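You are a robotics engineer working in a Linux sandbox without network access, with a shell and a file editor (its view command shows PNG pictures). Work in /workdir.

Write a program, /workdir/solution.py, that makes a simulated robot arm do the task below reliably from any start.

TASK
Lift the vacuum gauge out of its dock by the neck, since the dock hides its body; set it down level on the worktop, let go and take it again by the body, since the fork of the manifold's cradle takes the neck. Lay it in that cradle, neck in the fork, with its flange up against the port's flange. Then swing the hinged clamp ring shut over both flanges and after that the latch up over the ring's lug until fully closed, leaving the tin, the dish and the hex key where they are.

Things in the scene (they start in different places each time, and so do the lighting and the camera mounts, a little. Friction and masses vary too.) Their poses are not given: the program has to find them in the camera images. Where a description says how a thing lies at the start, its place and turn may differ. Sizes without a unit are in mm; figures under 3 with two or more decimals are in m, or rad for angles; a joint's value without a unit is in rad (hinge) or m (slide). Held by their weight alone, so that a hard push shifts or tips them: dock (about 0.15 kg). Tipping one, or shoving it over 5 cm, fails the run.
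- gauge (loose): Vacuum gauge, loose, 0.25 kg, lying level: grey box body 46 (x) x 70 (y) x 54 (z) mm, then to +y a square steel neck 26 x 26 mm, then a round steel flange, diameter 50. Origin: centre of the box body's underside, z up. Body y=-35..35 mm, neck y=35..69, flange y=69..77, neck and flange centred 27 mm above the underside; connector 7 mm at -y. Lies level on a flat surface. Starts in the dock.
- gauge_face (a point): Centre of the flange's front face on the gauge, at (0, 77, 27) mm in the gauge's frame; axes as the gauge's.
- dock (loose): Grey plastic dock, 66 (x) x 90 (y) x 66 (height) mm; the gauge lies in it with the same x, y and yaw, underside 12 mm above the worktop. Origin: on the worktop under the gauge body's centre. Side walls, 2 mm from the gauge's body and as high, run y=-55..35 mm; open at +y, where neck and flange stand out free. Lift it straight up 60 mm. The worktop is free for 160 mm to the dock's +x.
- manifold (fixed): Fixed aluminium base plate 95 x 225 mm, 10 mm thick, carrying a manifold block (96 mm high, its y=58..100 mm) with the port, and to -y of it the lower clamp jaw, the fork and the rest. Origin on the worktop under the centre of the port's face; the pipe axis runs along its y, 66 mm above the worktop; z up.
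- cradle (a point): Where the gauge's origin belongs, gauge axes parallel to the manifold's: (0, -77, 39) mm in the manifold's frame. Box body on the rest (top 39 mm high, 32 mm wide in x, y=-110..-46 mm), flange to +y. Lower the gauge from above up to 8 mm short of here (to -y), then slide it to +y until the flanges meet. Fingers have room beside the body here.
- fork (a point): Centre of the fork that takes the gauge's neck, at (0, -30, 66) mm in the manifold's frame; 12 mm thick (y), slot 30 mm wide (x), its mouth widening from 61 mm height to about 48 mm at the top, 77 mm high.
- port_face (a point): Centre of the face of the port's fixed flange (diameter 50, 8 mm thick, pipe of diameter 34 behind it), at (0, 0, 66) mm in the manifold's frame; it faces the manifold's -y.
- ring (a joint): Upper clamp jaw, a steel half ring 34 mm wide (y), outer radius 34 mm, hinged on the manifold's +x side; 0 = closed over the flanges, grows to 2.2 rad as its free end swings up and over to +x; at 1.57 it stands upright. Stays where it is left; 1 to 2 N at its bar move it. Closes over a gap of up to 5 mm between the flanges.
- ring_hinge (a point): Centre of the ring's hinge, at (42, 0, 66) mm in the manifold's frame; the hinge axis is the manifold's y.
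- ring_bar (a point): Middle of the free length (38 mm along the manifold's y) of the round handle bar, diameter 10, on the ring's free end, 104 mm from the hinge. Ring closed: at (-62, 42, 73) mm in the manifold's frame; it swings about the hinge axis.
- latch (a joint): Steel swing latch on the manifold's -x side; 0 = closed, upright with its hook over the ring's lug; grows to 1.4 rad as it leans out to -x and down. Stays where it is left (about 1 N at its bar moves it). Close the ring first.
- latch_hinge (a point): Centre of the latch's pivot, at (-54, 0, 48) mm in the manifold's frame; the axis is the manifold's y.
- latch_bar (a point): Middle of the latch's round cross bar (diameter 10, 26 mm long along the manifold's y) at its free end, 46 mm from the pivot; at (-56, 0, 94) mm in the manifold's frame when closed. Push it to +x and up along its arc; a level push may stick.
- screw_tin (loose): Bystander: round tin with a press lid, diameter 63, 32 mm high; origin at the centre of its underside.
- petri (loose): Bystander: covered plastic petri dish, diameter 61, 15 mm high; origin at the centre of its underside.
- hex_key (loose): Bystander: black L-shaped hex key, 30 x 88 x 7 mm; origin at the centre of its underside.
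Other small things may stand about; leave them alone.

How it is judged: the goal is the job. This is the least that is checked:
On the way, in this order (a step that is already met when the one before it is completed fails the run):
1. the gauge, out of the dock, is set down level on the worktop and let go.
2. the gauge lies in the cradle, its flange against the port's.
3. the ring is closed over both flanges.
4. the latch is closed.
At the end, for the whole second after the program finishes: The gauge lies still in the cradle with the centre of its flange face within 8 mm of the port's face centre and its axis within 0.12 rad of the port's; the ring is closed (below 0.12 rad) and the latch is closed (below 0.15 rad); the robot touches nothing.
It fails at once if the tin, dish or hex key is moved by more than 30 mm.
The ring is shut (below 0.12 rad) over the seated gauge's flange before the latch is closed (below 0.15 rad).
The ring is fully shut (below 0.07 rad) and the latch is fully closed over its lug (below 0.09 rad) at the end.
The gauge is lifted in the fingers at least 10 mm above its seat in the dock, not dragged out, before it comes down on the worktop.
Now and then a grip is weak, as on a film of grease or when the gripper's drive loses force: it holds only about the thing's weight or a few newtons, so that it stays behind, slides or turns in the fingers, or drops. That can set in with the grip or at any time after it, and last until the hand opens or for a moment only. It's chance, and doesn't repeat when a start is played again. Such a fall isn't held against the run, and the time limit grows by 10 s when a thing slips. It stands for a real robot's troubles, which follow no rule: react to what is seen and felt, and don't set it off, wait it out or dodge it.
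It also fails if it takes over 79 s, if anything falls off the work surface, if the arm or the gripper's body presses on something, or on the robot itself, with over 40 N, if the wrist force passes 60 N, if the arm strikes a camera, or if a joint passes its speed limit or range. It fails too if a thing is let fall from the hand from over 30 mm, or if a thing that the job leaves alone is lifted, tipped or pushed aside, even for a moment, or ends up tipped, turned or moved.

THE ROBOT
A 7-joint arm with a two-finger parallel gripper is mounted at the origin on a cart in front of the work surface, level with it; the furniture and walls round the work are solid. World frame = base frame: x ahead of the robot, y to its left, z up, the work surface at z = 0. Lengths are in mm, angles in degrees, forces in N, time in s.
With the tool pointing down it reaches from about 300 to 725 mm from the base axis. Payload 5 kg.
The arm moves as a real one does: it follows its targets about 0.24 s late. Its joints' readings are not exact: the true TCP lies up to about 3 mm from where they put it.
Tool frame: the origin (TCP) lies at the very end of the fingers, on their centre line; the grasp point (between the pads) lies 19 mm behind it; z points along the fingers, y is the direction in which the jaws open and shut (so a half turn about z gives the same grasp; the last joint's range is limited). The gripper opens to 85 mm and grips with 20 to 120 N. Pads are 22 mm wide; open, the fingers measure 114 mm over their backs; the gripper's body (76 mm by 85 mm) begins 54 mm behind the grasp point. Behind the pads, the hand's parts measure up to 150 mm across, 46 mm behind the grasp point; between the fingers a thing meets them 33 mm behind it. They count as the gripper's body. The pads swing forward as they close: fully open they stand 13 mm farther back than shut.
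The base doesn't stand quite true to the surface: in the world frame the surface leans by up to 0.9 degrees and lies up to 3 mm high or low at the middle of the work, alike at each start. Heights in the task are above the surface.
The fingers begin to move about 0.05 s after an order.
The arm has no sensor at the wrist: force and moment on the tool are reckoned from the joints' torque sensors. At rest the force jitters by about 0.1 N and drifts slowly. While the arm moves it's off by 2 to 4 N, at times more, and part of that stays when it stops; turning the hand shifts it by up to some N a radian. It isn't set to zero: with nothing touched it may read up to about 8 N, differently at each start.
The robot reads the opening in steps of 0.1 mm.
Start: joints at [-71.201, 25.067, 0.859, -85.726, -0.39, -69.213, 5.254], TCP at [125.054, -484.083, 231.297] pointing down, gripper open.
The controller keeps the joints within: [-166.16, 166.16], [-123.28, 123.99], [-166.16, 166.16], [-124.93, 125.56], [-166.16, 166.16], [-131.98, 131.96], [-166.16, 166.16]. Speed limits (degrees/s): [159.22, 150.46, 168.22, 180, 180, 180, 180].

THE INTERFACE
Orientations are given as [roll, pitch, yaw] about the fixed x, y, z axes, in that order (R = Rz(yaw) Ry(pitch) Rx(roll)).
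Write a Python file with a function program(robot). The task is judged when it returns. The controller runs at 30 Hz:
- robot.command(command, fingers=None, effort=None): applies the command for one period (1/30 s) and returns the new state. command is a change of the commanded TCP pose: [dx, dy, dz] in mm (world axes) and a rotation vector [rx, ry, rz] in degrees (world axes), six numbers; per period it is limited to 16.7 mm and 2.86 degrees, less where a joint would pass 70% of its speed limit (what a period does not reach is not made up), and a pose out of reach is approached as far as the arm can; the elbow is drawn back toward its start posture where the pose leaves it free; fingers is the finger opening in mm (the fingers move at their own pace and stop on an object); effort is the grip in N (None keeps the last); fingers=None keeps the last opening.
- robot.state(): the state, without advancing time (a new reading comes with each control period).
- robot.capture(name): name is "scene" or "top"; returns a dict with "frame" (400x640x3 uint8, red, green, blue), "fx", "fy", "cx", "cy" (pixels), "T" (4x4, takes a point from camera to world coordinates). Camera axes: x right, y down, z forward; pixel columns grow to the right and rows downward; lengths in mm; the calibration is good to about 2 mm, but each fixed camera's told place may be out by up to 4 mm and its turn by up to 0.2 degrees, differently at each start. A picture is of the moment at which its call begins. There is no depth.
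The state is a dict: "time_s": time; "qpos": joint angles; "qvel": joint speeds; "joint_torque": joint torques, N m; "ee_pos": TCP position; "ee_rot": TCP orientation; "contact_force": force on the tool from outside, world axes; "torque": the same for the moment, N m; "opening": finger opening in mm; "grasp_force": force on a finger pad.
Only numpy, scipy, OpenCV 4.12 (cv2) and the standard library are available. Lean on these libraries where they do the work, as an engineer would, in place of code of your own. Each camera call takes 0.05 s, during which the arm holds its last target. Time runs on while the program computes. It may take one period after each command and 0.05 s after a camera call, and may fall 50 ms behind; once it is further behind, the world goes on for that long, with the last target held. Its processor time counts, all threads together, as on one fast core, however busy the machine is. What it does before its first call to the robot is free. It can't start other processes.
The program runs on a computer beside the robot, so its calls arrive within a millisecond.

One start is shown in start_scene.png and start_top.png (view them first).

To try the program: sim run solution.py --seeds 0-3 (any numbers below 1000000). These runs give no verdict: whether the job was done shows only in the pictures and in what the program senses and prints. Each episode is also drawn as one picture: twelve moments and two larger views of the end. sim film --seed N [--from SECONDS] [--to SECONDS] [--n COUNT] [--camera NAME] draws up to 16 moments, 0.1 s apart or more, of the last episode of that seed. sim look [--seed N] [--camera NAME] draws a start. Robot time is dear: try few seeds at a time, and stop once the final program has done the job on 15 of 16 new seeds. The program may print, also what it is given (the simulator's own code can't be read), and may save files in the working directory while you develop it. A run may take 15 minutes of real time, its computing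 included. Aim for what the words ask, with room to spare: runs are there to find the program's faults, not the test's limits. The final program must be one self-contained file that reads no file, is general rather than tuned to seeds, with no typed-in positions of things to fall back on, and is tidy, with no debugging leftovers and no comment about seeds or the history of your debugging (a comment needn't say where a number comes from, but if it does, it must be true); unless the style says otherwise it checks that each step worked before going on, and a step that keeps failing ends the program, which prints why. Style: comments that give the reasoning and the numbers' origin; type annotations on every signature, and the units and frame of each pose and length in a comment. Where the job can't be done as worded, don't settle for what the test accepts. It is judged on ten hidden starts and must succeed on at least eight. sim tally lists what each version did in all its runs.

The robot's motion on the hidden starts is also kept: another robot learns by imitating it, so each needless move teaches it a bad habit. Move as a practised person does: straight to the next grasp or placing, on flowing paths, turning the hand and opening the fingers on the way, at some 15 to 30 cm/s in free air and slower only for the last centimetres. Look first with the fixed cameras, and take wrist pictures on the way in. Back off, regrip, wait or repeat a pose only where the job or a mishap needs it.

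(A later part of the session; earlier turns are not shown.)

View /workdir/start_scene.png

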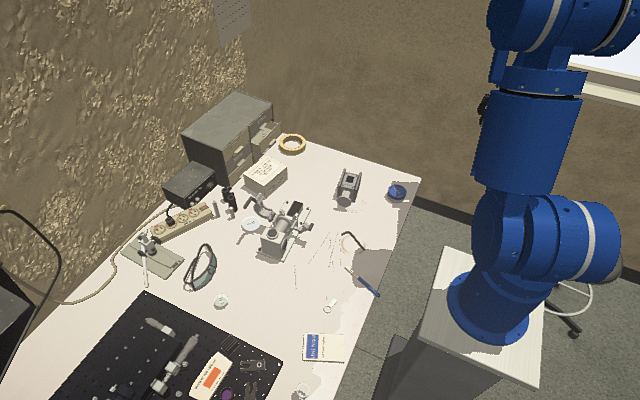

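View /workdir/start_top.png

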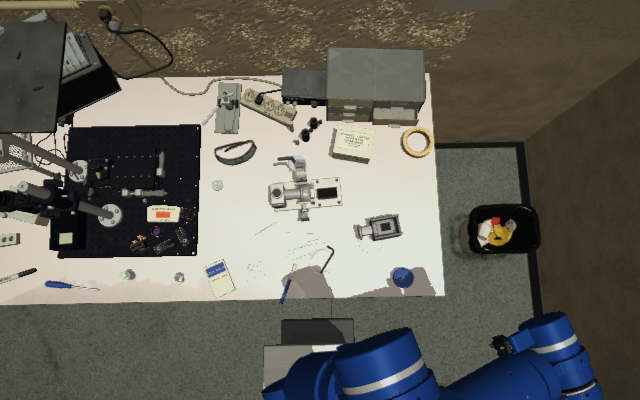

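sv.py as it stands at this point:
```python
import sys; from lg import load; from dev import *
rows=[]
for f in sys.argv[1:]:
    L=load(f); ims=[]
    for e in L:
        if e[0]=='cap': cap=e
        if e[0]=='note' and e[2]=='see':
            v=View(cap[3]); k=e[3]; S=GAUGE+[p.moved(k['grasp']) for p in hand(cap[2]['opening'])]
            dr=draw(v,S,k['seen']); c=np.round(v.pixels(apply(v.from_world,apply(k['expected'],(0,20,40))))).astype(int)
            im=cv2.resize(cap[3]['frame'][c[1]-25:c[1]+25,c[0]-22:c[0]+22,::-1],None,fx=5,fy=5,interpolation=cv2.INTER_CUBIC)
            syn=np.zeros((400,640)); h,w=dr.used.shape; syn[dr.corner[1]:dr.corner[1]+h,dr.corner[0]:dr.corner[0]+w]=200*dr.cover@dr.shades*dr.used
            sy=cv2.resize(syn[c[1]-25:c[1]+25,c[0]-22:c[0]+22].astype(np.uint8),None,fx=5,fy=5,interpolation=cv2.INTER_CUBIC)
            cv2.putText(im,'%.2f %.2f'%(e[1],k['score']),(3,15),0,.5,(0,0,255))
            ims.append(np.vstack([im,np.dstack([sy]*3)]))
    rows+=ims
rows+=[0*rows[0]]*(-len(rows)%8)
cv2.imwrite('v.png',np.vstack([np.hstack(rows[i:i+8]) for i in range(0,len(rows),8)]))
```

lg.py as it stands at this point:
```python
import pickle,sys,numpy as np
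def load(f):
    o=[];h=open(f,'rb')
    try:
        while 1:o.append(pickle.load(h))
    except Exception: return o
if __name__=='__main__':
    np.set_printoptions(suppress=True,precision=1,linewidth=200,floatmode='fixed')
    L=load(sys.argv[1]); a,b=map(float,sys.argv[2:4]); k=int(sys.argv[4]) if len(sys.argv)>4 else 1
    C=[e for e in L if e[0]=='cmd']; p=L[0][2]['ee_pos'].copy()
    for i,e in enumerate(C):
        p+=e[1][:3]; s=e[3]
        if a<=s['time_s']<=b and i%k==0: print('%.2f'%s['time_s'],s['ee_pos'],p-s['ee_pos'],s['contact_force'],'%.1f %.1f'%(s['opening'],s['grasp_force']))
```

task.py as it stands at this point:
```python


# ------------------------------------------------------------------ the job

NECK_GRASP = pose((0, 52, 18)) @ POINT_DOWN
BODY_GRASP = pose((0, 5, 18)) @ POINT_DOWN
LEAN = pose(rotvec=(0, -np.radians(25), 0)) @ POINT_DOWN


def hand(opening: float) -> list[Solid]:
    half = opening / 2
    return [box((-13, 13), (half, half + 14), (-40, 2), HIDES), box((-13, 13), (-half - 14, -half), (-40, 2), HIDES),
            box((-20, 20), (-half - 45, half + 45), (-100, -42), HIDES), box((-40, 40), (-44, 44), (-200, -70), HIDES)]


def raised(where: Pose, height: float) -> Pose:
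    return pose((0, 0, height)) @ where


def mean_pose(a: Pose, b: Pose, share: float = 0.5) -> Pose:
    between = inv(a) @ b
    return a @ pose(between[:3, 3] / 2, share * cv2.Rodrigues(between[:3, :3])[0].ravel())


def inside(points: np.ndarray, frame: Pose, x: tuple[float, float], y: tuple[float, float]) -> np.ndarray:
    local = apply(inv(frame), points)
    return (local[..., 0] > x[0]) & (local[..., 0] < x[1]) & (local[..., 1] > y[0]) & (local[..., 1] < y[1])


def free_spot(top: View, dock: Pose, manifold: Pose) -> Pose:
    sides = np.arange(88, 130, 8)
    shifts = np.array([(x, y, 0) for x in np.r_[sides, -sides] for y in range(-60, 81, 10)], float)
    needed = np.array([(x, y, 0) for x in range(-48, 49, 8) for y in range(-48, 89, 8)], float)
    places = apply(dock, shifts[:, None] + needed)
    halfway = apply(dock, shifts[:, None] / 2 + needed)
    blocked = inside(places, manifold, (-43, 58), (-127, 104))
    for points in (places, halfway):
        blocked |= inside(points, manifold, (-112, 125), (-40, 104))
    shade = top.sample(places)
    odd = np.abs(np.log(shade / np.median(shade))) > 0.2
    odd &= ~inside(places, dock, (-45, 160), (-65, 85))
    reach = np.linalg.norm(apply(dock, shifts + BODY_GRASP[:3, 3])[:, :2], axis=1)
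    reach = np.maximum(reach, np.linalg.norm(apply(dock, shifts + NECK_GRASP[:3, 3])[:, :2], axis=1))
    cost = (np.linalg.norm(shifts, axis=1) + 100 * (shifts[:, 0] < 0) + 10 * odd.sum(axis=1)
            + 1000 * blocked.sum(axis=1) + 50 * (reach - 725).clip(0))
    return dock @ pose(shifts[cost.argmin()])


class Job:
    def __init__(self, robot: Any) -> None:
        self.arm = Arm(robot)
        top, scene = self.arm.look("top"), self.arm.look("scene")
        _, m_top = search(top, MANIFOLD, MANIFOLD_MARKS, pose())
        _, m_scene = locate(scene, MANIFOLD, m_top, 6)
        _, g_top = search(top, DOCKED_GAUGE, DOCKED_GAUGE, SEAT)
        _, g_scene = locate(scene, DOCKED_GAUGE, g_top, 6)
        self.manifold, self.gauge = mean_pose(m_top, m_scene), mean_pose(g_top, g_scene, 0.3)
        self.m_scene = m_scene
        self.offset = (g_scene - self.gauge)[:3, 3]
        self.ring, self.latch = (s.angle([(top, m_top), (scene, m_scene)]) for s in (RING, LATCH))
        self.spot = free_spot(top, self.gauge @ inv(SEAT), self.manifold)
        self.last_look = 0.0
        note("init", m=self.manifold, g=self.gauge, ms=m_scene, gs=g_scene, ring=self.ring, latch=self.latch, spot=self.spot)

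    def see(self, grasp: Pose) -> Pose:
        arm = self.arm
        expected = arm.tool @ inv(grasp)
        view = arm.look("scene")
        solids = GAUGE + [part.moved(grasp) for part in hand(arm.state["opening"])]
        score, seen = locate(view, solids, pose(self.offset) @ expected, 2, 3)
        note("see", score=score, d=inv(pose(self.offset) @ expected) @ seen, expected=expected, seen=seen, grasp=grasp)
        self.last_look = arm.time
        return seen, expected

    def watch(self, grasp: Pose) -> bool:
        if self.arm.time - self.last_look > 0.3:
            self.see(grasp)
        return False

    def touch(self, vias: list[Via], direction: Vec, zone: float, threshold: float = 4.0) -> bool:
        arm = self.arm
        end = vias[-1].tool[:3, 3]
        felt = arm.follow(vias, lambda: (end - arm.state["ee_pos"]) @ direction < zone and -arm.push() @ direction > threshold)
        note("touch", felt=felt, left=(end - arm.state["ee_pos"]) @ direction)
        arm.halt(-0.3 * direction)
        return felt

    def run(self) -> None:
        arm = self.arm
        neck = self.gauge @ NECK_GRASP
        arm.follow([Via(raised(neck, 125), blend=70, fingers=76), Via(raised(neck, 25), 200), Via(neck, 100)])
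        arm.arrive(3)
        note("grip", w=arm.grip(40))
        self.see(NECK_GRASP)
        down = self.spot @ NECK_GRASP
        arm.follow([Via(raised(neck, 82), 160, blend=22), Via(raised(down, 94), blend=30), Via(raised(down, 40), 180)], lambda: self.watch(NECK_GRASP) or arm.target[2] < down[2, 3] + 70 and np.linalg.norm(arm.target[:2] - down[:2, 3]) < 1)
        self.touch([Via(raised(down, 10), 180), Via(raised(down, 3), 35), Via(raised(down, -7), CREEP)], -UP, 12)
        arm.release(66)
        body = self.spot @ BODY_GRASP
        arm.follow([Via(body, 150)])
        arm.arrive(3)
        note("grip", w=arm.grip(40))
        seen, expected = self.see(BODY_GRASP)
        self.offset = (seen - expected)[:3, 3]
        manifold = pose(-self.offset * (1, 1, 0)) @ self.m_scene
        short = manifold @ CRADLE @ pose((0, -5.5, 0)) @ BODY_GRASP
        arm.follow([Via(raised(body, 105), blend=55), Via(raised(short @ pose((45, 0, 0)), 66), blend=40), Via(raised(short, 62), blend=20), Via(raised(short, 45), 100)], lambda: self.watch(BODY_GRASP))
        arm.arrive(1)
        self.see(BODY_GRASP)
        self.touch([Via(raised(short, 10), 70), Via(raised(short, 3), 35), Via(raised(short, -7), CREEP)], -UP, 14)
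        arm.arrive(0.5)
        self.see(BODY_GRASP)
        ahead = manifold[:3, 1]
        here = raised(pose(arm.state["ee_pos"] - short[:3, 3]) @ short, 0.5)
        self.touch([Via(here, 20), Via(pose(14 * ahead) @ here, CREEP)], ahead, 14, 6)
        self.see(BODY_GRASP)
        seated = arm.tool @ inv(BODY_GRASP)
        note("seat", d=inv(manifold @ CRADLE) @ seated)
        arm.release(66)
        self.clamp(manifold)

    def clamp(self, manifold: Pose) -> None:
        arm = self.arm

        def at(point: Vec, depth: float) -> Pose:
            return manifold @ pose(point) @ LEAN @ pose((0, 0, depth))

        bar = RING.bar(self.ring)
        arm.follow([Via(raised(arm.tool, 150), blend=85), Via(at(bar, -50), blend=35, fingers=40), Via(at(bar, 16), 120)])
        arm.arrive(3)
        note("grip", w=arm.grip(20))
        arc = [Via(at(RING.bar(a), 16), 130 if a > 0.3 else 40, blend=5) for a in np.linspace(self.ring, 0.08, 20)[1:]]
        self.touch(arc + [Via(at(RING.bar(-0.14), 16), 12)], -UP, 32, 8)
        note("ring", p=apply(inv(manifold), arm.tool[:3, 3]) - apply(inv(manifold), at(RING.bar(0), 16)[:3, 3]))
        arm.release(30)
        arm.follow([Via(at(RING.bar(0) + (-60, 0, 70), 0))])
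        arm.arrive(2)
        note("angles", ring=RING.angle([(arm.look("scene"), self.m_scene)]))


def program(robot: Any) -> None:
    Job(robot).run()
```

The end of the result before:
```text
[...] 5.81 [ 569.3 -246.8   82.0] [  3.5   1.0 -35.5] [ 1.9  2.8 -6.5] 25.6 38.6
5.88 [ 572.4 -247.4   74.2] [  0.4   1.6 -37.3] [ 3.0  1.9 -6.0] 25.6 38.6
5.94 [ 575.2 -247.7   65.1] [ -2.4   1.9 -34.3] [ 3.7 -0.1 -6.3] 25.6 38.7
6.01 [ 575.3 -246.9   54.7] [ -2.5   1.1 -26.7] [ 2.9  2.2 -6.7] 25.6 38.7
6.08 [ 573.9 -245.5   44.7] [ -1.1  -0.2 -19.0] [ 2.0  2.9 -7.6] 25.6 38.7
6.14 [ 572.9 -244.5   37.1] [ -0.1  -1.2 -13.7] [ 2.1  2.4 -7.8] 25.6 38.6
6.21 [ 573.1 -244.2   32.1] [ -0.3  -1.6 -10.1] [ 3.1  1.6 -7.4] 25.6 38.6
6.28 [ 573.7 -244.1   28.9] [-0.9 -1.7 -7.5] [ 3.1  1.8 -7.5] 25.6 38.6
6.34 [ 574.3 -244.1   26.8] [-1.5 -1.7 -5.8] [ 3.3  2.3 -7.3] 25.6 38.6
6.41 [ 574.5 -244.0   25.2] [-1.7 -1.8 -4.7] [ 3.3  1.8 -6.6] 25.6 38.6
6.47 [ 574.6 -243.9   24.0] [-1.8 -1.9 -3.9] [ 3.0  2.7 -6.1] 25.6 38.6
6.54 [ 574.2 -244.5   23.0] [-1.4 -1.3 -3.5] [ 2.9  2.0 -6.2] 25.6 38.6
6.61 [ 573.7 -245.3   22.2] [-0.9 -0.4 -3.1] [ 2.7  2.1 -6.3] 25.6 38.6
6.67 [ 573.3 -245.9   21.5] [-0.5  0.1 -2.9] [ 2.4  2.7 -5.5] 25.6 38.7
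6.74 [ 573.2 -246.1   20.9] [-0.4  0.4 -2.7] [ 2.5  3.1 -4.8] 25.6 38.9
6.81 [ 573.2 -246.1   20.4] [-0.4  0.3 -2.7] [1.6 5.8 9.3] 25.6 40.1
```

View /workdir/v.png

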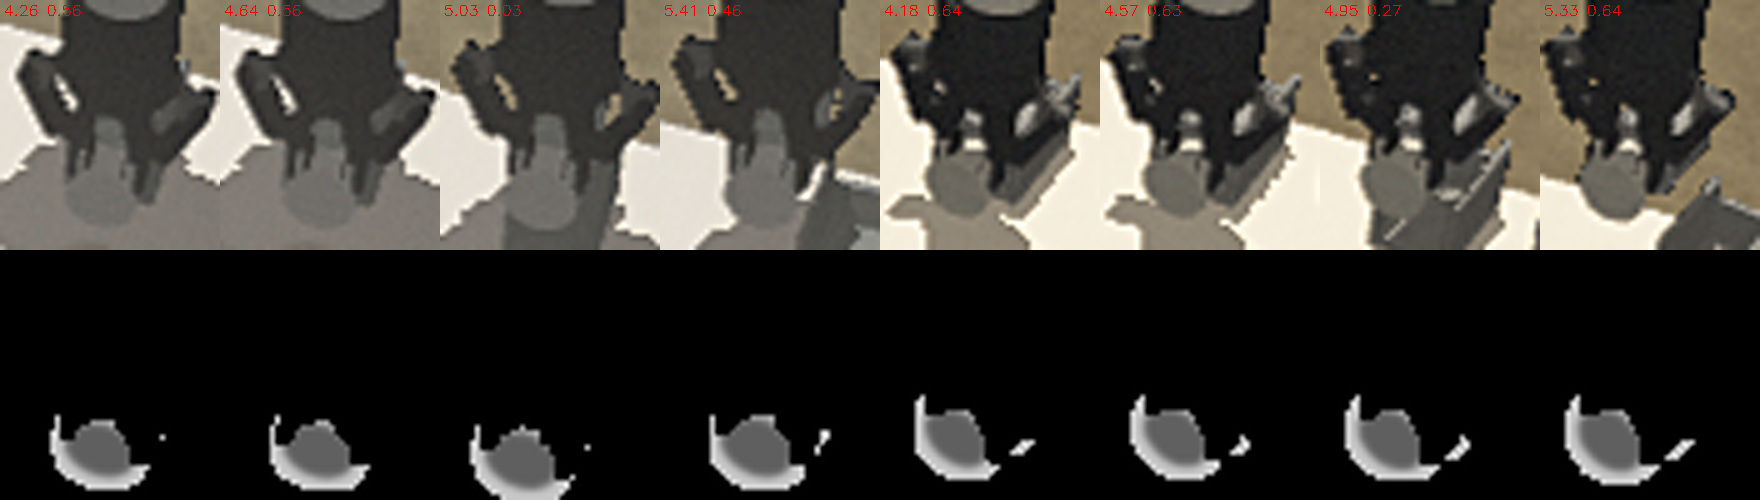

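```bash
cd /workdir; sed -i 's/arm.grip(40)/arm.grip(25)/; s/Via(raised(neck, 82), 160, blend=22), Via(raised(down, 94), blend=30)/Via(raised(neck, 95), 160, blend=22), Via(raised(down, 107), blend=30)/' task.py; cat vis.py mot.py task.py devtail.py > dev.py; sim run dev.py --seeds 0-2 --film
```

```text
seed 0: stopped at 13.75 s: the force at the wrist passed 60 N (13.75 s, 0.75 s of it while the program computed)
  peaks (forces smoothed over 0.04 s; joint_speed as a share of its limit): {'wrist_N': 60.03, 'joint_speed': 0.24}
  printed:
    log/r14451_859.pkl
    0.85 init m=[572.9, 29.7, 2.4, 0.2, 0.3, -14.0] g=[487.3, -301.9, 13.6, 0.3, 0.3, 2.7] ring=1.99 latch=0.51 spot=[575.2, -297.6, 1.2, 0.3, 0.3, 2.7]
    4.22 grip w=26.0
    4.27 see score=0.56 d=[-3.8, -0.9, -0.0, -0.0, 0.0, 0.6]
    4.65 see score=0.57 d=[-3.6, -0.7, -0.0, -0.0, 0.0, 0.4]
    5.03 see score=0.03 d=[3.7, 12.1, 0.0, -0.0, 0.0, 0.1]
    5.38 see score=0.25 d=[3.1, -7.0, -0.1, 0.0, -0.0, 1.1]
    6.95 touch felt=1.0 left=7.88
    8.28 grip w=45.96
    8.33 see score=0.58 d=[-6.4, 2.3, 0.0, -0.0, 0.0, 0.9]
    8.68 see score=0.53 d=[1.2, 0.2, 0.0, -0.0, 0.0, 1.3]
    9.03 see score=0.46 d=[1.9, -2.7, 0.0, -0.0, 0.0, 1.6]
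    9.42 see score=0.37 d=[2.2, -6.8, 0.1, 0.0, -0.0, -0.4]
    9.80 see score=0.53 d=[3.6, -6.3, 0.0, -0.0, 0.0, 0.0]
    10.18 see score=0.46 d=[3.1, -6.4, -0.0, 0.0, -0.0, -0.0]
    11.07 see score=0.34 d=[-15.4, 5.8, -0.0, 0.0, 0.0, -2.4]
    12.43 touch felt=1.0 left=7.89
    13.32 see score=0.37 d=[3.7, -3.4, 0.0, -0.0, 0.0, 1.8]
seed 1: stopped at 18.46 s: the program stopped with an error, or used up its computing time (18.46 s, 0.72 s of it while the program computed)
  peaks (forces smoothed over 0.04 s; joint_speed as a share of its limit): {'wrist_N': 23.81, 'joint_speed': 0.33}
  printed:
    Traceback (most recent call last):
      File "/workdir/dev.py", line 674, in program
        _R = _Rob(robot); _program(_R)
                          ~~~~~~~~^^^^
      File "/workdir/dev.py", line 650, in program
        Job(robot).run()
        ~~~~~~~~~~~~~~^^
      File "/workdir/dev.py", line 628, in run
        self.clamp(manifold)
        ~~~~~~~~~~^^^^^^^^^^
      File "/workdir/dev.py", line 641, in clamp
        self.touch(arc + [Via(at(RING.bar(-0.14), 16), 12)], -UP, 32, 8)
        ~~~~~~~~~~^^^^^^^^^^^^^^^^^^^^^^^^^^^^^^^^^^^^^^^^^^^^^^^^^^^^^^
      File "/workdir/dev.py", line 591, in touch
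        felt = arm.follow(vias, lambda: (end - arm.state["ee_pos"]) @ direction < zone and -arm.push() @ direction > threshold)
      File "/workdir/dev.py", line 485, in follow
        raise Mishap(f"ran into something at {self.state['ee_pos'].round()}")
    program.Mishap: ran into something at [649. 164. 156.]
    log/r14451_847.pkl
    0.82 init m=[583.9, 110.2, 2.6, 0.2, 0.3, 12.8] g=[484.1, -341.0, 13.5, 0.2, 0.3, -8.4] ring=1.75 latch=0.84 spot=[571.1, -353.8, 1.0, 0.2, 0.3, -8.4]
    4.12 grip w=25.46
    4.17 see score=0.64 d=[-6.5, -0.3, 0.0, 0.0, -0.0, -1.4]
    4.56 see score=0.64 d=[-7.3, -1.0, -0.0, 0.0, -0.0, -2.3]
    4.94 see score=0.2 d=[-8.0, 6.4, 0.0, 0.0, 0.0, -0.6]
    5.33 see score=0.6 d=[-2.5, 0.5, 0.1, 0.0, -0.0, 0.7]
    6.83 touch felt=1.0 left=8.02
    8.16 grip w=46.5
    8.21 see score=0.62 d=[-1.8, 0.8, 0.0, -0.0, 0.0, 4.2]
    8.56 see score=0.64 d=[-1.6, -0.6, 0.0, -0.0, 0.0, 2.7]
    8.91 see score=0.58 d=[2.0, -1.4, 0.0, -0.1, -0.0, 6.9]
    9.29 see score=0.7 d=[0.1, -1.6, 0.1, -0.1, 0.0, 4.9]
    9.68 see score=0.66 d=[1.5, -2.9, 0.1, -0.1, 0.0, 5.5]
    10.06 see score=0.62 d=[1.5, -3.7, 0.1, -0.1, 0.0, 5.3]
    10.41 see score=0.36 d=[1.0, -5.3, 0.1, -0.1, 0.0, 5.4]
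    11.39 see score=0.47 d=[-5.4, -2.3, -0.0, -0.0, 0.0, 0.3]
    12.76 touch felt=1.0 left=8.07
    13.64 see score=0.33 d=[-2.3, -5.8, 0.0, -0.0, 0.0, 3.7]
    15.47 touch felt=1.0 left=4.6
    15.56 see score=0.24 d=[-2.7, -3.4, -0.0, 0.0, -0.0, -2.1]
    15.56 seat d=[0.8, 3.6, 1.1, -0.2, -0.1, 0.2]
    18.16 grip w=9.11
seed 2: stopped at 13.08 s: the program stopped with an error, or used up its computing time (13.08 s, 0.73 s of it while the program computed)
  peaks (forces smoothed over 0.04 s; joint_speed as a share of its limit): {'wrist_N': 28.38, 'joint_speed': 0.35}
  printed:
    Traceback (most recent call last):
      File "/workdir/dev.py", line 674, in program
        _R = _Rob(robot); _program(_R)
                          ~~~~~~~~^^^^
      File "/workdir/dev.py", line 650, in program
        Job(robot).run()
        ~~~~~~~~~~~~~~^^
      File "/workdir/dev.py", line 623, in run
        self.touch([Via(here, 20), Via(pose(14 * ahead) @ here, CREEP)], ahead, 14, 6)
        ~~~~~~~~~~^^^^^^^^^^^^^^^^^^^^^^^^^^^^^^^^^^^^^^^^^^^^^^^^^^^^^^^^^^^^^^^^^^^^
      File "/workdir/dev.py", line 591, in touch
        felt = arm.follow(vias, lambda: (end - arm.state["ee_pos"]) @ direction < zone and -arm.push() @ direction > threshold)
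      File "/workdir/dev.py", line 485, in follow
        raise Mishap(f"ran into something at {self.state['ee_pos'].round()}")
    program.Mishap: ran into something at [526.  -1.  61.]
    log/r14452_244.pkl
    0.83 init m=[540.5, 80.3, 2.7, 0.2, 0.3, -11.8] g=[599.8, -145.0, 13.6, 0.2, 0.3, -6.1] ring=1.79 latch=0.81 spot=[687.2, -154.3, 1.1, 0.2, 0.3, -6.1]
    4.90 grip w=25.59
    4.95 see score=0.64 d=[-8.9, 2.7, 0.0, -0.0, -0.0, 0.5]
    5.33 see score=0.61 d=[-9.5, 2.2, -0.1, -0.0, -0.0, 1.8]
    5.72 see score=0.26 d=[-9.5, 3.4, 0.0, 0.0, 0.0, -0.7]
    6.10 see score=0.35 d=[1.0, -0.4, -0.0, 0.0, -0.0, 1.4]
    7.60 touch felt=1.0 left=8.07
    8.87 grip w=45.69
    8.92 see score=0.67 d=[-1.3, 3.3, 0.0, -0.0, -0.0, 4.2]
    9.30 see score=0.65 d=[-1.1, 0.5, 0.0, -0.1, -0.0, 2.9]
    9.68 see score=0.38 d=[-3.2, 1.8, 0.0, -0.0, -0.0, -0.4]
    10.03 see score=0.52 d=[-4.1, -1.0, -0.0, 0.0, -0.0, -2.8]
    10.42 see score=0.57 d=[-1.6, -1.3, -0.0, 0.0, -0.0, -1.4]
    11.57 see score=0.26 d=[-9.1, -0.3, -0.0, 0.0, -0.0, -1.8]
    12.93 touch felt=1.0 left=7.99
    13.02 see score=0.38 d=[-3.1, -1.1, -0.0, 0.0, -0.0, -2.0]
seed 0 drawn, picture: /workdir/pics/film_32_0.png
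seed 1 drawn, picture: /workdir/pics/film_32_1.png
seed 2 drawn, picture: /workdir/pics/film_32_2.png
3 run
```

```bash
cd /workdir; python3 sv.py log/r14451_859.pkl log/r14451_847.pkl;  python3 lg.py log/r14451_859.pkl 10.8 14 2; echo; python3 lg.py log/r14451_847.pkl 13.6 19 2; echo;  python3 lg.py log/r14452_244.pkl 11.5 14 2
```

View /workdir/v.png

```text
10.85 [560.6 -50.1 104.9] [ 0.5  1.5 -0.7] [ 3.8  1.0 -4.8] 46.0 26.3
10.92 [560.5 -50.1 104.9] [ 0.6  1.6 -0.7] [ 3.8  1.5 -5.0] 46.0 26.3
10.98 [560.4 -50.7 104.9] [ 0.6  2.1 -0.7] [ 4.2  1.0 -5.4] 46.0 26.3
11.10 [560.5 -50.6 104.7] [ 0.6  2.0 -1.0] [ 3.7  0.3 -5.7] 46.0 26.3
11.17 [560.7 -49.5 104.5] [ 0.4  0.9 -4.2] [ 3.1  0.6 -6.2] 46.0 26.3
11.23 [561.2 -48.5 104.2] [-0.1 -0.0 -8.6] [ 3.1  0.8 -6.5] 46.0 26.3
11.30 [561.9 -48.1 103.5] [ -0.8  -0.5 -12.5] [ 2.4  0.5 -6.1] 46.0 26.3
11.37 [562.2 -48.0 101.4] [ -1.1  -0.5 -15.1] [ 1.9  0.4 -5.9] 46.0 26.3
11.43 [562.0 -48.1  97.8] [ -0.9  -0.5 -16.2] [ 3.0  1.1 -6.6] 46.0 26.3
11.50 [561.6 -48.1  93.2] [ -0.5  -0.5 -16.3] [ 2.6  0.9 -6.9] 46.0 26.3
11.57 [561.2 -48.1  88.3] [ -0.1  -0.4 -16.0] [ 3.3  1.4 -6.9] 46.0 26.3
11.63 [561.0 -48.2  83.5] [  0.1  -0.4 -14.9] [ 2.6  1.0 -5.5] 46.0 26.3
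11.70 [560.9 -48.2  78.9] [  0.2  -0.4 -12.7] [ 3.7  0.9 -6.2] 46.0 26.3
11.77 [560.8 -48.1  74.8] [  0.3  -0.5 -10.9] [ 3.7  0.2 -6.1] 46.0 26.3
11.83 [560.9 -47.6  71.3] [ 0.2 -0.9 -9.4] [ 4.4  0.8 -6.8] 46.0 26.3
11.90 [561.0 -47.6  68.4] [ 0.0 -1.0 -7.1] [ 5.5  0.5 -6.8] 46.0 26.3
11.97 [561.1 -47.9  66.1] [ 0.0 -0.6 -5.3] [ 5.3  1.0 -6.9] 46.0 26.3
12.03 [561.0 -48.4  64.4] [ 0.1 -0.2 -4.0] [ 4.8  0.1 -7.2] 46.0 26.4
12.10 [561.0 -48.7  63.2] [ 0.1  0.1 -3.3] [ 4.1  0.3 -6.8] 46.0 26.5
12.17 [560.9 -48.9  62.4] [ 0.1  0.3 -2.9] [ 3.7  0.7 -6.8] 46.0 26.6
12.23 [560.9 -49.0  61.7] [ 0.1  0.4 -2.7] [ 3.3  1.1 -6.4] 46.0 26.8
12.30 [560.9 -49.1  61.2] [ 0.2  0.5 -2.6] [ 2.2  1.6 -6.5] 46.0 26.9
12.37 [560.9 -49.2  60.6] [ 0.2  0.7 -2.5] [ 2.0  1.8 -5.6] 46.0 26.9
12.43 [560.8 -49.4  60.1] [ 0.2  0.8 -2.5] [-0.1  1.4  1.3] 46.0 27.8
12.50 [560.8 -49.5  60.0] [0.0 0.1 0.4] [-3.6  2.5 21.2] 46.0 29.5
12.57 [560.9 -49.5  60.0] [-0.0  0.1  0.4] [-5.2  2.7 24.2] 46.0 30.1
12.63 [560.9 -49.5  59.9] [-0.1  0.1  0.4] [-7.4  5.4 29.9] 46.0 30.7
12.70 [560.9 -49.5  59.9] [-0.1  0.1  0.5] [-8.8  6.3 33.8] 46.0 31.2
12.77 [560.9 -49.5  59.9] [-0.1  0.1  0.5] [-10.0   6.6  36.9] 46.0 31.6
12.83 [560.9 -49.5  59.9] [-0.1  0.1  0.5] [-10.9   7.0  39.3] 46.0 31.9
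12.90 [560.9 -49.5  59.9] [-0.1  0.1  0.5] [-11.8   7.3  41.5] 46.0 32.2
12.97 [560.9 -49.5  59.9] [-0.1  0.1  0.5] [-12.6   7.0  43.4] 46.0 32.4
13.03 [561.0 -49.5  59.9] [-0.1  0.1  0.5] [-13.3   7.2  45.3] 46.0 32.7
13.10 [561.0 -49.5  59.9] [-0.2  0.1  0.5] [-12.1   8.6  43.4] 46.0 33.3
13.17 [561.0 -49.5  59.9] [-0.2  0.1  0.5] [-13.8   7.7  45.6] 46.0 33.4
13.23 [561.1 -49.6  59.9] [-0.2  0.2  0.5] [-14.3   7.7  46.3] 46.0 33.6
13.35 [561.1 -49.6  59.9] [-0.0  0.1  0.5] [-14.8   8.4  48.1] 46.0 34.2
13.42 [561.1 -49.6  59.9] [0.1 0.7 0.5] [-16.1   8.4  49.4] 46.0 34.3
13.48 [561.1 -49.6  59.9] [0.2 1.1 0.5] [-16.3   8.2  49.7] 46.0 34.6
13.55 [561.2 -49.6  59.9] [0.3 1.6 0.5] [-16.6   7.0  49.8] 46.0 34.7
13.62 [561.2 -49.6  59.9] [0.4 2.1 0.5] [-17.7   7.0  50.3] 46.0 35.2
13.68 [561.2 -49.6  59.9] [0.5 2.5 0.5] [-18.8   6.8  51.1] 46.0 35.5

13.71 [604.0  32.0  60.0] [-0.1  0.5  0.5] [ 2.5  0.5 13.2] 46.0 26.5
13.78 [604.0  32.0  60.0] [-0.2  0.9  0.5] [ 4.3  0.4 11.8] 46.0 26.5
13.84 [604.0  32.0  60.0] [-0.3  1.4  0.5] [ 6.9 -0.9  8.5] 46.0 26.2
13.91 [603.9  32.0  60.0] [-0.3  1.8  0.5] [ 9.2 -2.0  6.7] 46.0 25.7
13.97 [603.8  32.1  60.0] [-0.3  2.2  0.5] [10.6 -2.3  6.0] 46.0 25.1
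14.04 [603.7  32.4  60.0] [-0.4  2.4  0.5] [11.2 -2.1  5.6] 46.0 24.9
14.11 [603.6  32.8  60.0] [-0.4  2.4  0.5] [11.5 -2.1  5.3] 46.0 24.8
14.18 [603.5  33.3  60.1] [-0.4  2.4  0.4] [11.5 -1.7  5.0] 46.0 24.8
14.24 [603.4  33.8  60.1] [-0.4  2.4  0.4] [11.9 -1.4  4.7] 46.0 24.8
14.31 [603.3  34.2  60.1] [-0.4  2.4  0.4] [11.6 -1.5  4.4] 46.0 24.7
14.38 [603.2  34.7  60.1] [-0.4  2.3  0.4] [11.2 -1.6  3.8] 46.0 24.7
14.44 [603.1  35.2  60.1] [-0.4  2.3  0.4] [11.0 -1.6  3.1] 46.0 24.7
14.51 [603.0  35.6  60.1] [-0.4  2.3  0.4] [11.3 -1.3  3.0] 46.0 24.7
14.57 [602.9  36.1  60.1] [-0.4  2.3  0.4] [11.4 -1.2  2.8] 46.0 24.7
14.64 [602.8  36.6  60.1] [-0.4  2.3  0.4] [11.0 -0.9  3.0] 46.0 24.9
14.71 [602.7  37.0  60.1] [-0.4  2.3  0.4] [10.7 -1.1  2.6] 46.0 25.0
14.78 [602.6  37.5  60.2] [-0.4  2.3  0.4] [10.5 -1.2  2.1] 46.0 25.0
14.84 [602.5  37.9  60.2] [-0.4  2.3  0.3] [ 9.7 -0.9  2.4] 46.0 25.3
14.91 [602.4  38.4  60.2] [-0.4  2.3  0.3] [ 9.0 -0.7  2.1] 46.0 25.3
14.97 [602.3  38.9  60.2] [-0.4  2.3  0.3] [ 8.4 -1.0  2.1] 46.0 25.5
15.04 [602.2  39.3  60.2] [-0.4  2.2  0.3] [ 8.1 -1.3  1.7] 46.0 25.5
15.11 [602.1  39.8  60.2] [-0.4  2.2  0.3] [ 7.1 -2.1  2.0] 46.0 25.7
15.18 [602.0  40.3  60.2] [-0.4  2.2  0.3] [ 6.9 -1.9  1.9] 46.0 25.8
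15.24 [601.9  40.7  60.2] [-0.4  2.2  0.3] [ 6.4 -1.6  1.2] 46.0 26.0
15.31 [601.8  41.1  60.2] [-0.4  2.3  0.3] [ 6.4 -4.7 -0.4] 46.0 25.7
15.38 [601.7  41.1  60.3] [-0.4  2.8  0.3] [ 7.1 -5.1 -3.7] 46.0 25.7
15.44 [601.7  41.1  60.3] [-0.5  3.2  0.2] [ 8.3 -6.7 -3.4] 46.0 25.7
15.51 [601.7  41.1  60.4] [ 0.1 -0.3 -0.0] [ 8.7 -8.3 -3.8] 46.0 25.7
15.62 [601.4  41.3  60.4] [ 0.4 -0.4 -0.0] [-2.4 -2.4 -0.2] 47.3 0.0
15.69 [601.2  41.9  60.3] [ 0.5 -1.0  0.1] [-1.0 -1.7 -0.3] 56.7 0.0
15.76 [601.2  41.9  60.3] [ 0.5 -1.0  0.6] [-1.1 -1.6  0.0] 65.4 0.0
15.82 [601.2  41.9  60.3] [ 0.5 -1.0  4.1] [-1.1 -1.6 -0.2] 65.9 0.0
15.89 [601.2  41.9  60.3] [ 0.5 -0.9 11.2] [-1.4 -1.9 -0.5] 66.1 0.0
15.96 [599.9  41.7  60.4] [ 1.8 -0.7 21.7] [-1.6 -1.9 -0.1] 66.1 0.0
16.02 [598.1  41.5  61.7] [ 3.5 -0.5 34.7] [-2.1 -2.4 -0.3] 66.1 0.0
16.09 [597.4  41.1  66.6] [ 4.2  0.1 47.2] [-1.4 -3.3 -0.7] 66.1 0.0
16.16 [597.8  40.6  76.8] [ 3.8  0.8 55.0] [-0.8 -2.7 -1.6] 66.1 0.0
16.23 [598.8  39.8  90.8] [ 2.9  3.3 58.8] [-0.8 -2.1 -0.3] 66.1 0.0
16.29 [599.9  38.7 106.8] [ 2.4  8.2 60.0] [-0.4 -1.1 -0.7] 66.1 0.0
16.36 [601.1  38.5 123.3] [ 2.3 14.3 57.7] [-0.4 -2.5 -0.8] 66.1 0.0
16.43 [602.5  39.6 139.4] [ 2.3 21.1 53.0] [ 0.7 -3.8  0.1] 66.1 0.0
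16.49 [604.0  41.7 154.6] [ 2.6 29.0 46.7] [-0.3 -2.2 -0.7] 60.2 0.0
16.56 [606.8  47.0 169.4] [ 2.0 36.1 38.5] [ 0.3 -2.3 -0.8] 50.4 0.0
16.62 [608.0  56.0 182.5] [ 3.4 41.0 29.3] [-1.4 -1.2  1.3] 40.9 0.0
16.69 [610.7  67.7 192.3] [ 3.3 43.5 20.7] [-0.7 -2.9  1.3] 40.1 0.0
16.76 [612.6  79.3 199.5] [ 4.0 46.0 14.2] [-0.1 -2.5 -0.1] 40.1 0.0
16.82 [614.6  91.0 204.7] [ 4.5 46.2  8.9] [-1.8 -2.6 -0.3] 40.1 0.0
16.89 [616.6 103.3 208.3] [ 5.4 43.1  2.6] [-0.6 -2.5 -0.5] 40.1 0.0
16.96 [618.5 115.5 210.4] [ 6.7 37.1 -4.1] [-1.9 -1.8  0.1] 40.1 0.0
17.02 [620.4 127.2 210.9] [  8.1  29.4 -10.1] [-1.8 -3.1  1.1] 40.1 0.0
17.09 [622.4 137.3 209.5] [  9.4  22.1 -15.2] [-1.6 -2.1 -0.1] 40.1 0.0
17.16 [624.7 145.4 207.0] [ 10.4  15.6 -19.8] [-1.8 -0.5  1.1] 40.1 0.0
17.23 [628.0 151.6 205.5] [ 10.4  10.4 -25.5] [-2.1  1.0  0.2] 40.1 0.0
17.29 [631.7 155.6 202.5] [  9.9   7.1 -29.8] [-2.0 -1.9  1.2] 40.1 0.0
17.36 [635.2 158.4 197.3] [  9.7   5.0 -31.8] [-0.2 -1.5 -0.9] 40.1 0.0
17.43 [638.6 160.4 190.5] [  9.2   3.8 -31.5] [-1.1 -1.9 -0.2] 40.1 0.0
17.49 [642.2 161.6 182.9] [  7.1   2.9 -27.4] [-0.5 -1.8  0.5] 40.1 0.0
17.56 [644.8 162.2 174.4] [  4.7   2.4 -19.4] [-1.9 -1.4 -0.0] 40.1 0.0
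17.62 [646.2 162.5 166.5] [  3.4   2.1 -11.4] [-1.5 -0.9 -0.7] 40.1 0.0
17.69 [647.0 162.8 160.8] [ 2.6  1.8 -5.8] [-1.4 -1.2 -2.0] 40.1 0.0
17.76 [647.6 163.0 157.8] [ 2.0  1.5 -2.8] [-1.6 -0.1 -1.1] 40.1 0.0
17.82 [648.2 163.3 156.9] [ 1.4  1.3 -1.9] [-1.5  0.3 -0.2] 40.1 0.0
17.89 [648.7 163.5 156.9] [ 0.9  1.1 -1.9] [-1.4  0.2  0.2] 38.6 0.0
17.96 [649.0 163.6 157.0] [ 0.6  1.0 -2.0] [-1.7  0.2 -0.3] 29.2 0.0
18.02 [649.1 163.5 156.8] [ 0.5  1.0 -1.8] [-1.8  0.1  0.1] 19.2 0.0
18.09 [649.3 163.5 156.5] [ 0.3  1.1 -1.5] [-1.0  1.0  8.0] 9.2 13.1
18.16 [649.7 163.6 156.4] [-0.2  1.0 -1.4] [ 0.2  1.9 11.0] 9.1 24.5
18.23 [649.8 163.6 156.4] [-2.0  0.6 -0.9] [ 0.3  1.9 12.5] 9.1 24.6
18.29 [649.7 163.7 156.4] [-7.0 -0.7  0.1] [ 1.8 -0.1 10.5] 9.1 24.4
18.36 [649.7 163.6 156.5] [-15.0  -2.4   1.2] [ 0.9 -0.5  6.8] 9.1 24.0
18.43 [649.4 163.7 156.3] [-23.1  -4.4   1.9] [ 4.5  2.5 23.6] 9.1 25.6

11.52 [526.5  -0.6 105.7] [-0.3  0.4 -1.2] [ 0.4 -3.4 -4.7] 45.7 26.4
11.63 [526.2  -0.6 105.2] [-0.0  0.4 -2.4] [ 0.0 -2.8 -5.0] 45.7 26.4
11.70 [526.2  -0.6 104.8] [-0.1  0.4 -6.5] [ 0.1 -3.4 -4.8] 45.7 26.4
11.77 [526.8  -0.5 104.0] [ -0.6   0.3 -10.4] [ 0.8 -3.0 -4.0] 45.7 26.4
11.83 [526.9  -0.5 102.0] [ -0.7   0.3 -13.1] [ 1.2 -2.8 -3.6] 45.7 26.4
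11.90 [526.7  -0.5  98.9] [ -0.5   0.3 -14.6] [ 0.8 -2.6 -3.5] 45.7 26.4
11.97 [526.4  -0.5  94.9] [ -0.2   0.4 -15.3] [ 0.9 -2.3 -3.5] 45.7 26.4
12.03 [526.2  -0.6  90.5] [ -0.0   0.4 -15.6] [ 1.9 -3.0 -3.7] 45.7 26.4
12.10 [526.1  -0.5  86.0] [  0.1   0.4 -15.6] [ 0.9 -2.2 -4.9] 45.7 26.4
12.17 [526.0  -0.5  81.5] [  0.1   0.3 -13.7] [ 0.7 -1.3 -5.3] 45.7 26.4
12.23 [525.9  -0.5  77.1] [  0.2   0.3 -11.7] [ 1.1 -1.6 -4.9] 45.7 26.4
12.30 [525.8  -0.6  73.4] [  0.4   0.4 -10.3] [ 1.0 -1.3 -4.8] 45.7 26.4
12.37 [525.9  -0.6  70.2] [ 0.3  0.4 -8.2] [ 1.2 -1.4 -4.6] 45.7 26.4
12.43 [526.0  -0.5  67.6] [ 0.2  0.4 -6.1] [ 0.5 -2.4 -4.8] 45.7 26.4
12.50 [526.0  -0.5  65.6] [ 0.2  0.4 -4.6] [ 1.0 -2.4 -5.4] 45.7 26.4
12.57 [526.1  -0.5  64.2] [ 0.1  0.4 -3.6] [ 0.8 -2.2 -5.2] 45.7 26.4
12.63 [526.2  -0.5  63.2] [-0.0  0.4 -3.1] [ 0.2 -2.7 -4.9] 45.7 26.4
12.70 [526.3  -0.5  62.5] [-0.1  0.3 -2.9] [ 0.2 -3.0 -4.3] 45.7 26.4
12.77 [526.4  -0.5  61.9] [-0.2  0.3 -2.7] [ 0.2 -2.4 -4.6] 45.7 26.4
12.83 [526.4  -0.5  61.3] [-0.2  0.3 -2.6] [-0.4 -2.5 -4.1] 45.7 26.4
12.90 [526.4  -0.5  60.7] [-0.2  0.3 -2.5] [-0.3 -2.3 -3.5] 45.7 26.4
12.97 [526.4  -0.5  60.5] [0.0 0.0 0.3] [-3.8  2.2 31.0] 45.7 30.2
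13.08 [526.4  -0.5  60.5] [-0.1  0.3  2.0] [-0.2  1.6 23.5] 45.7 29.6
```

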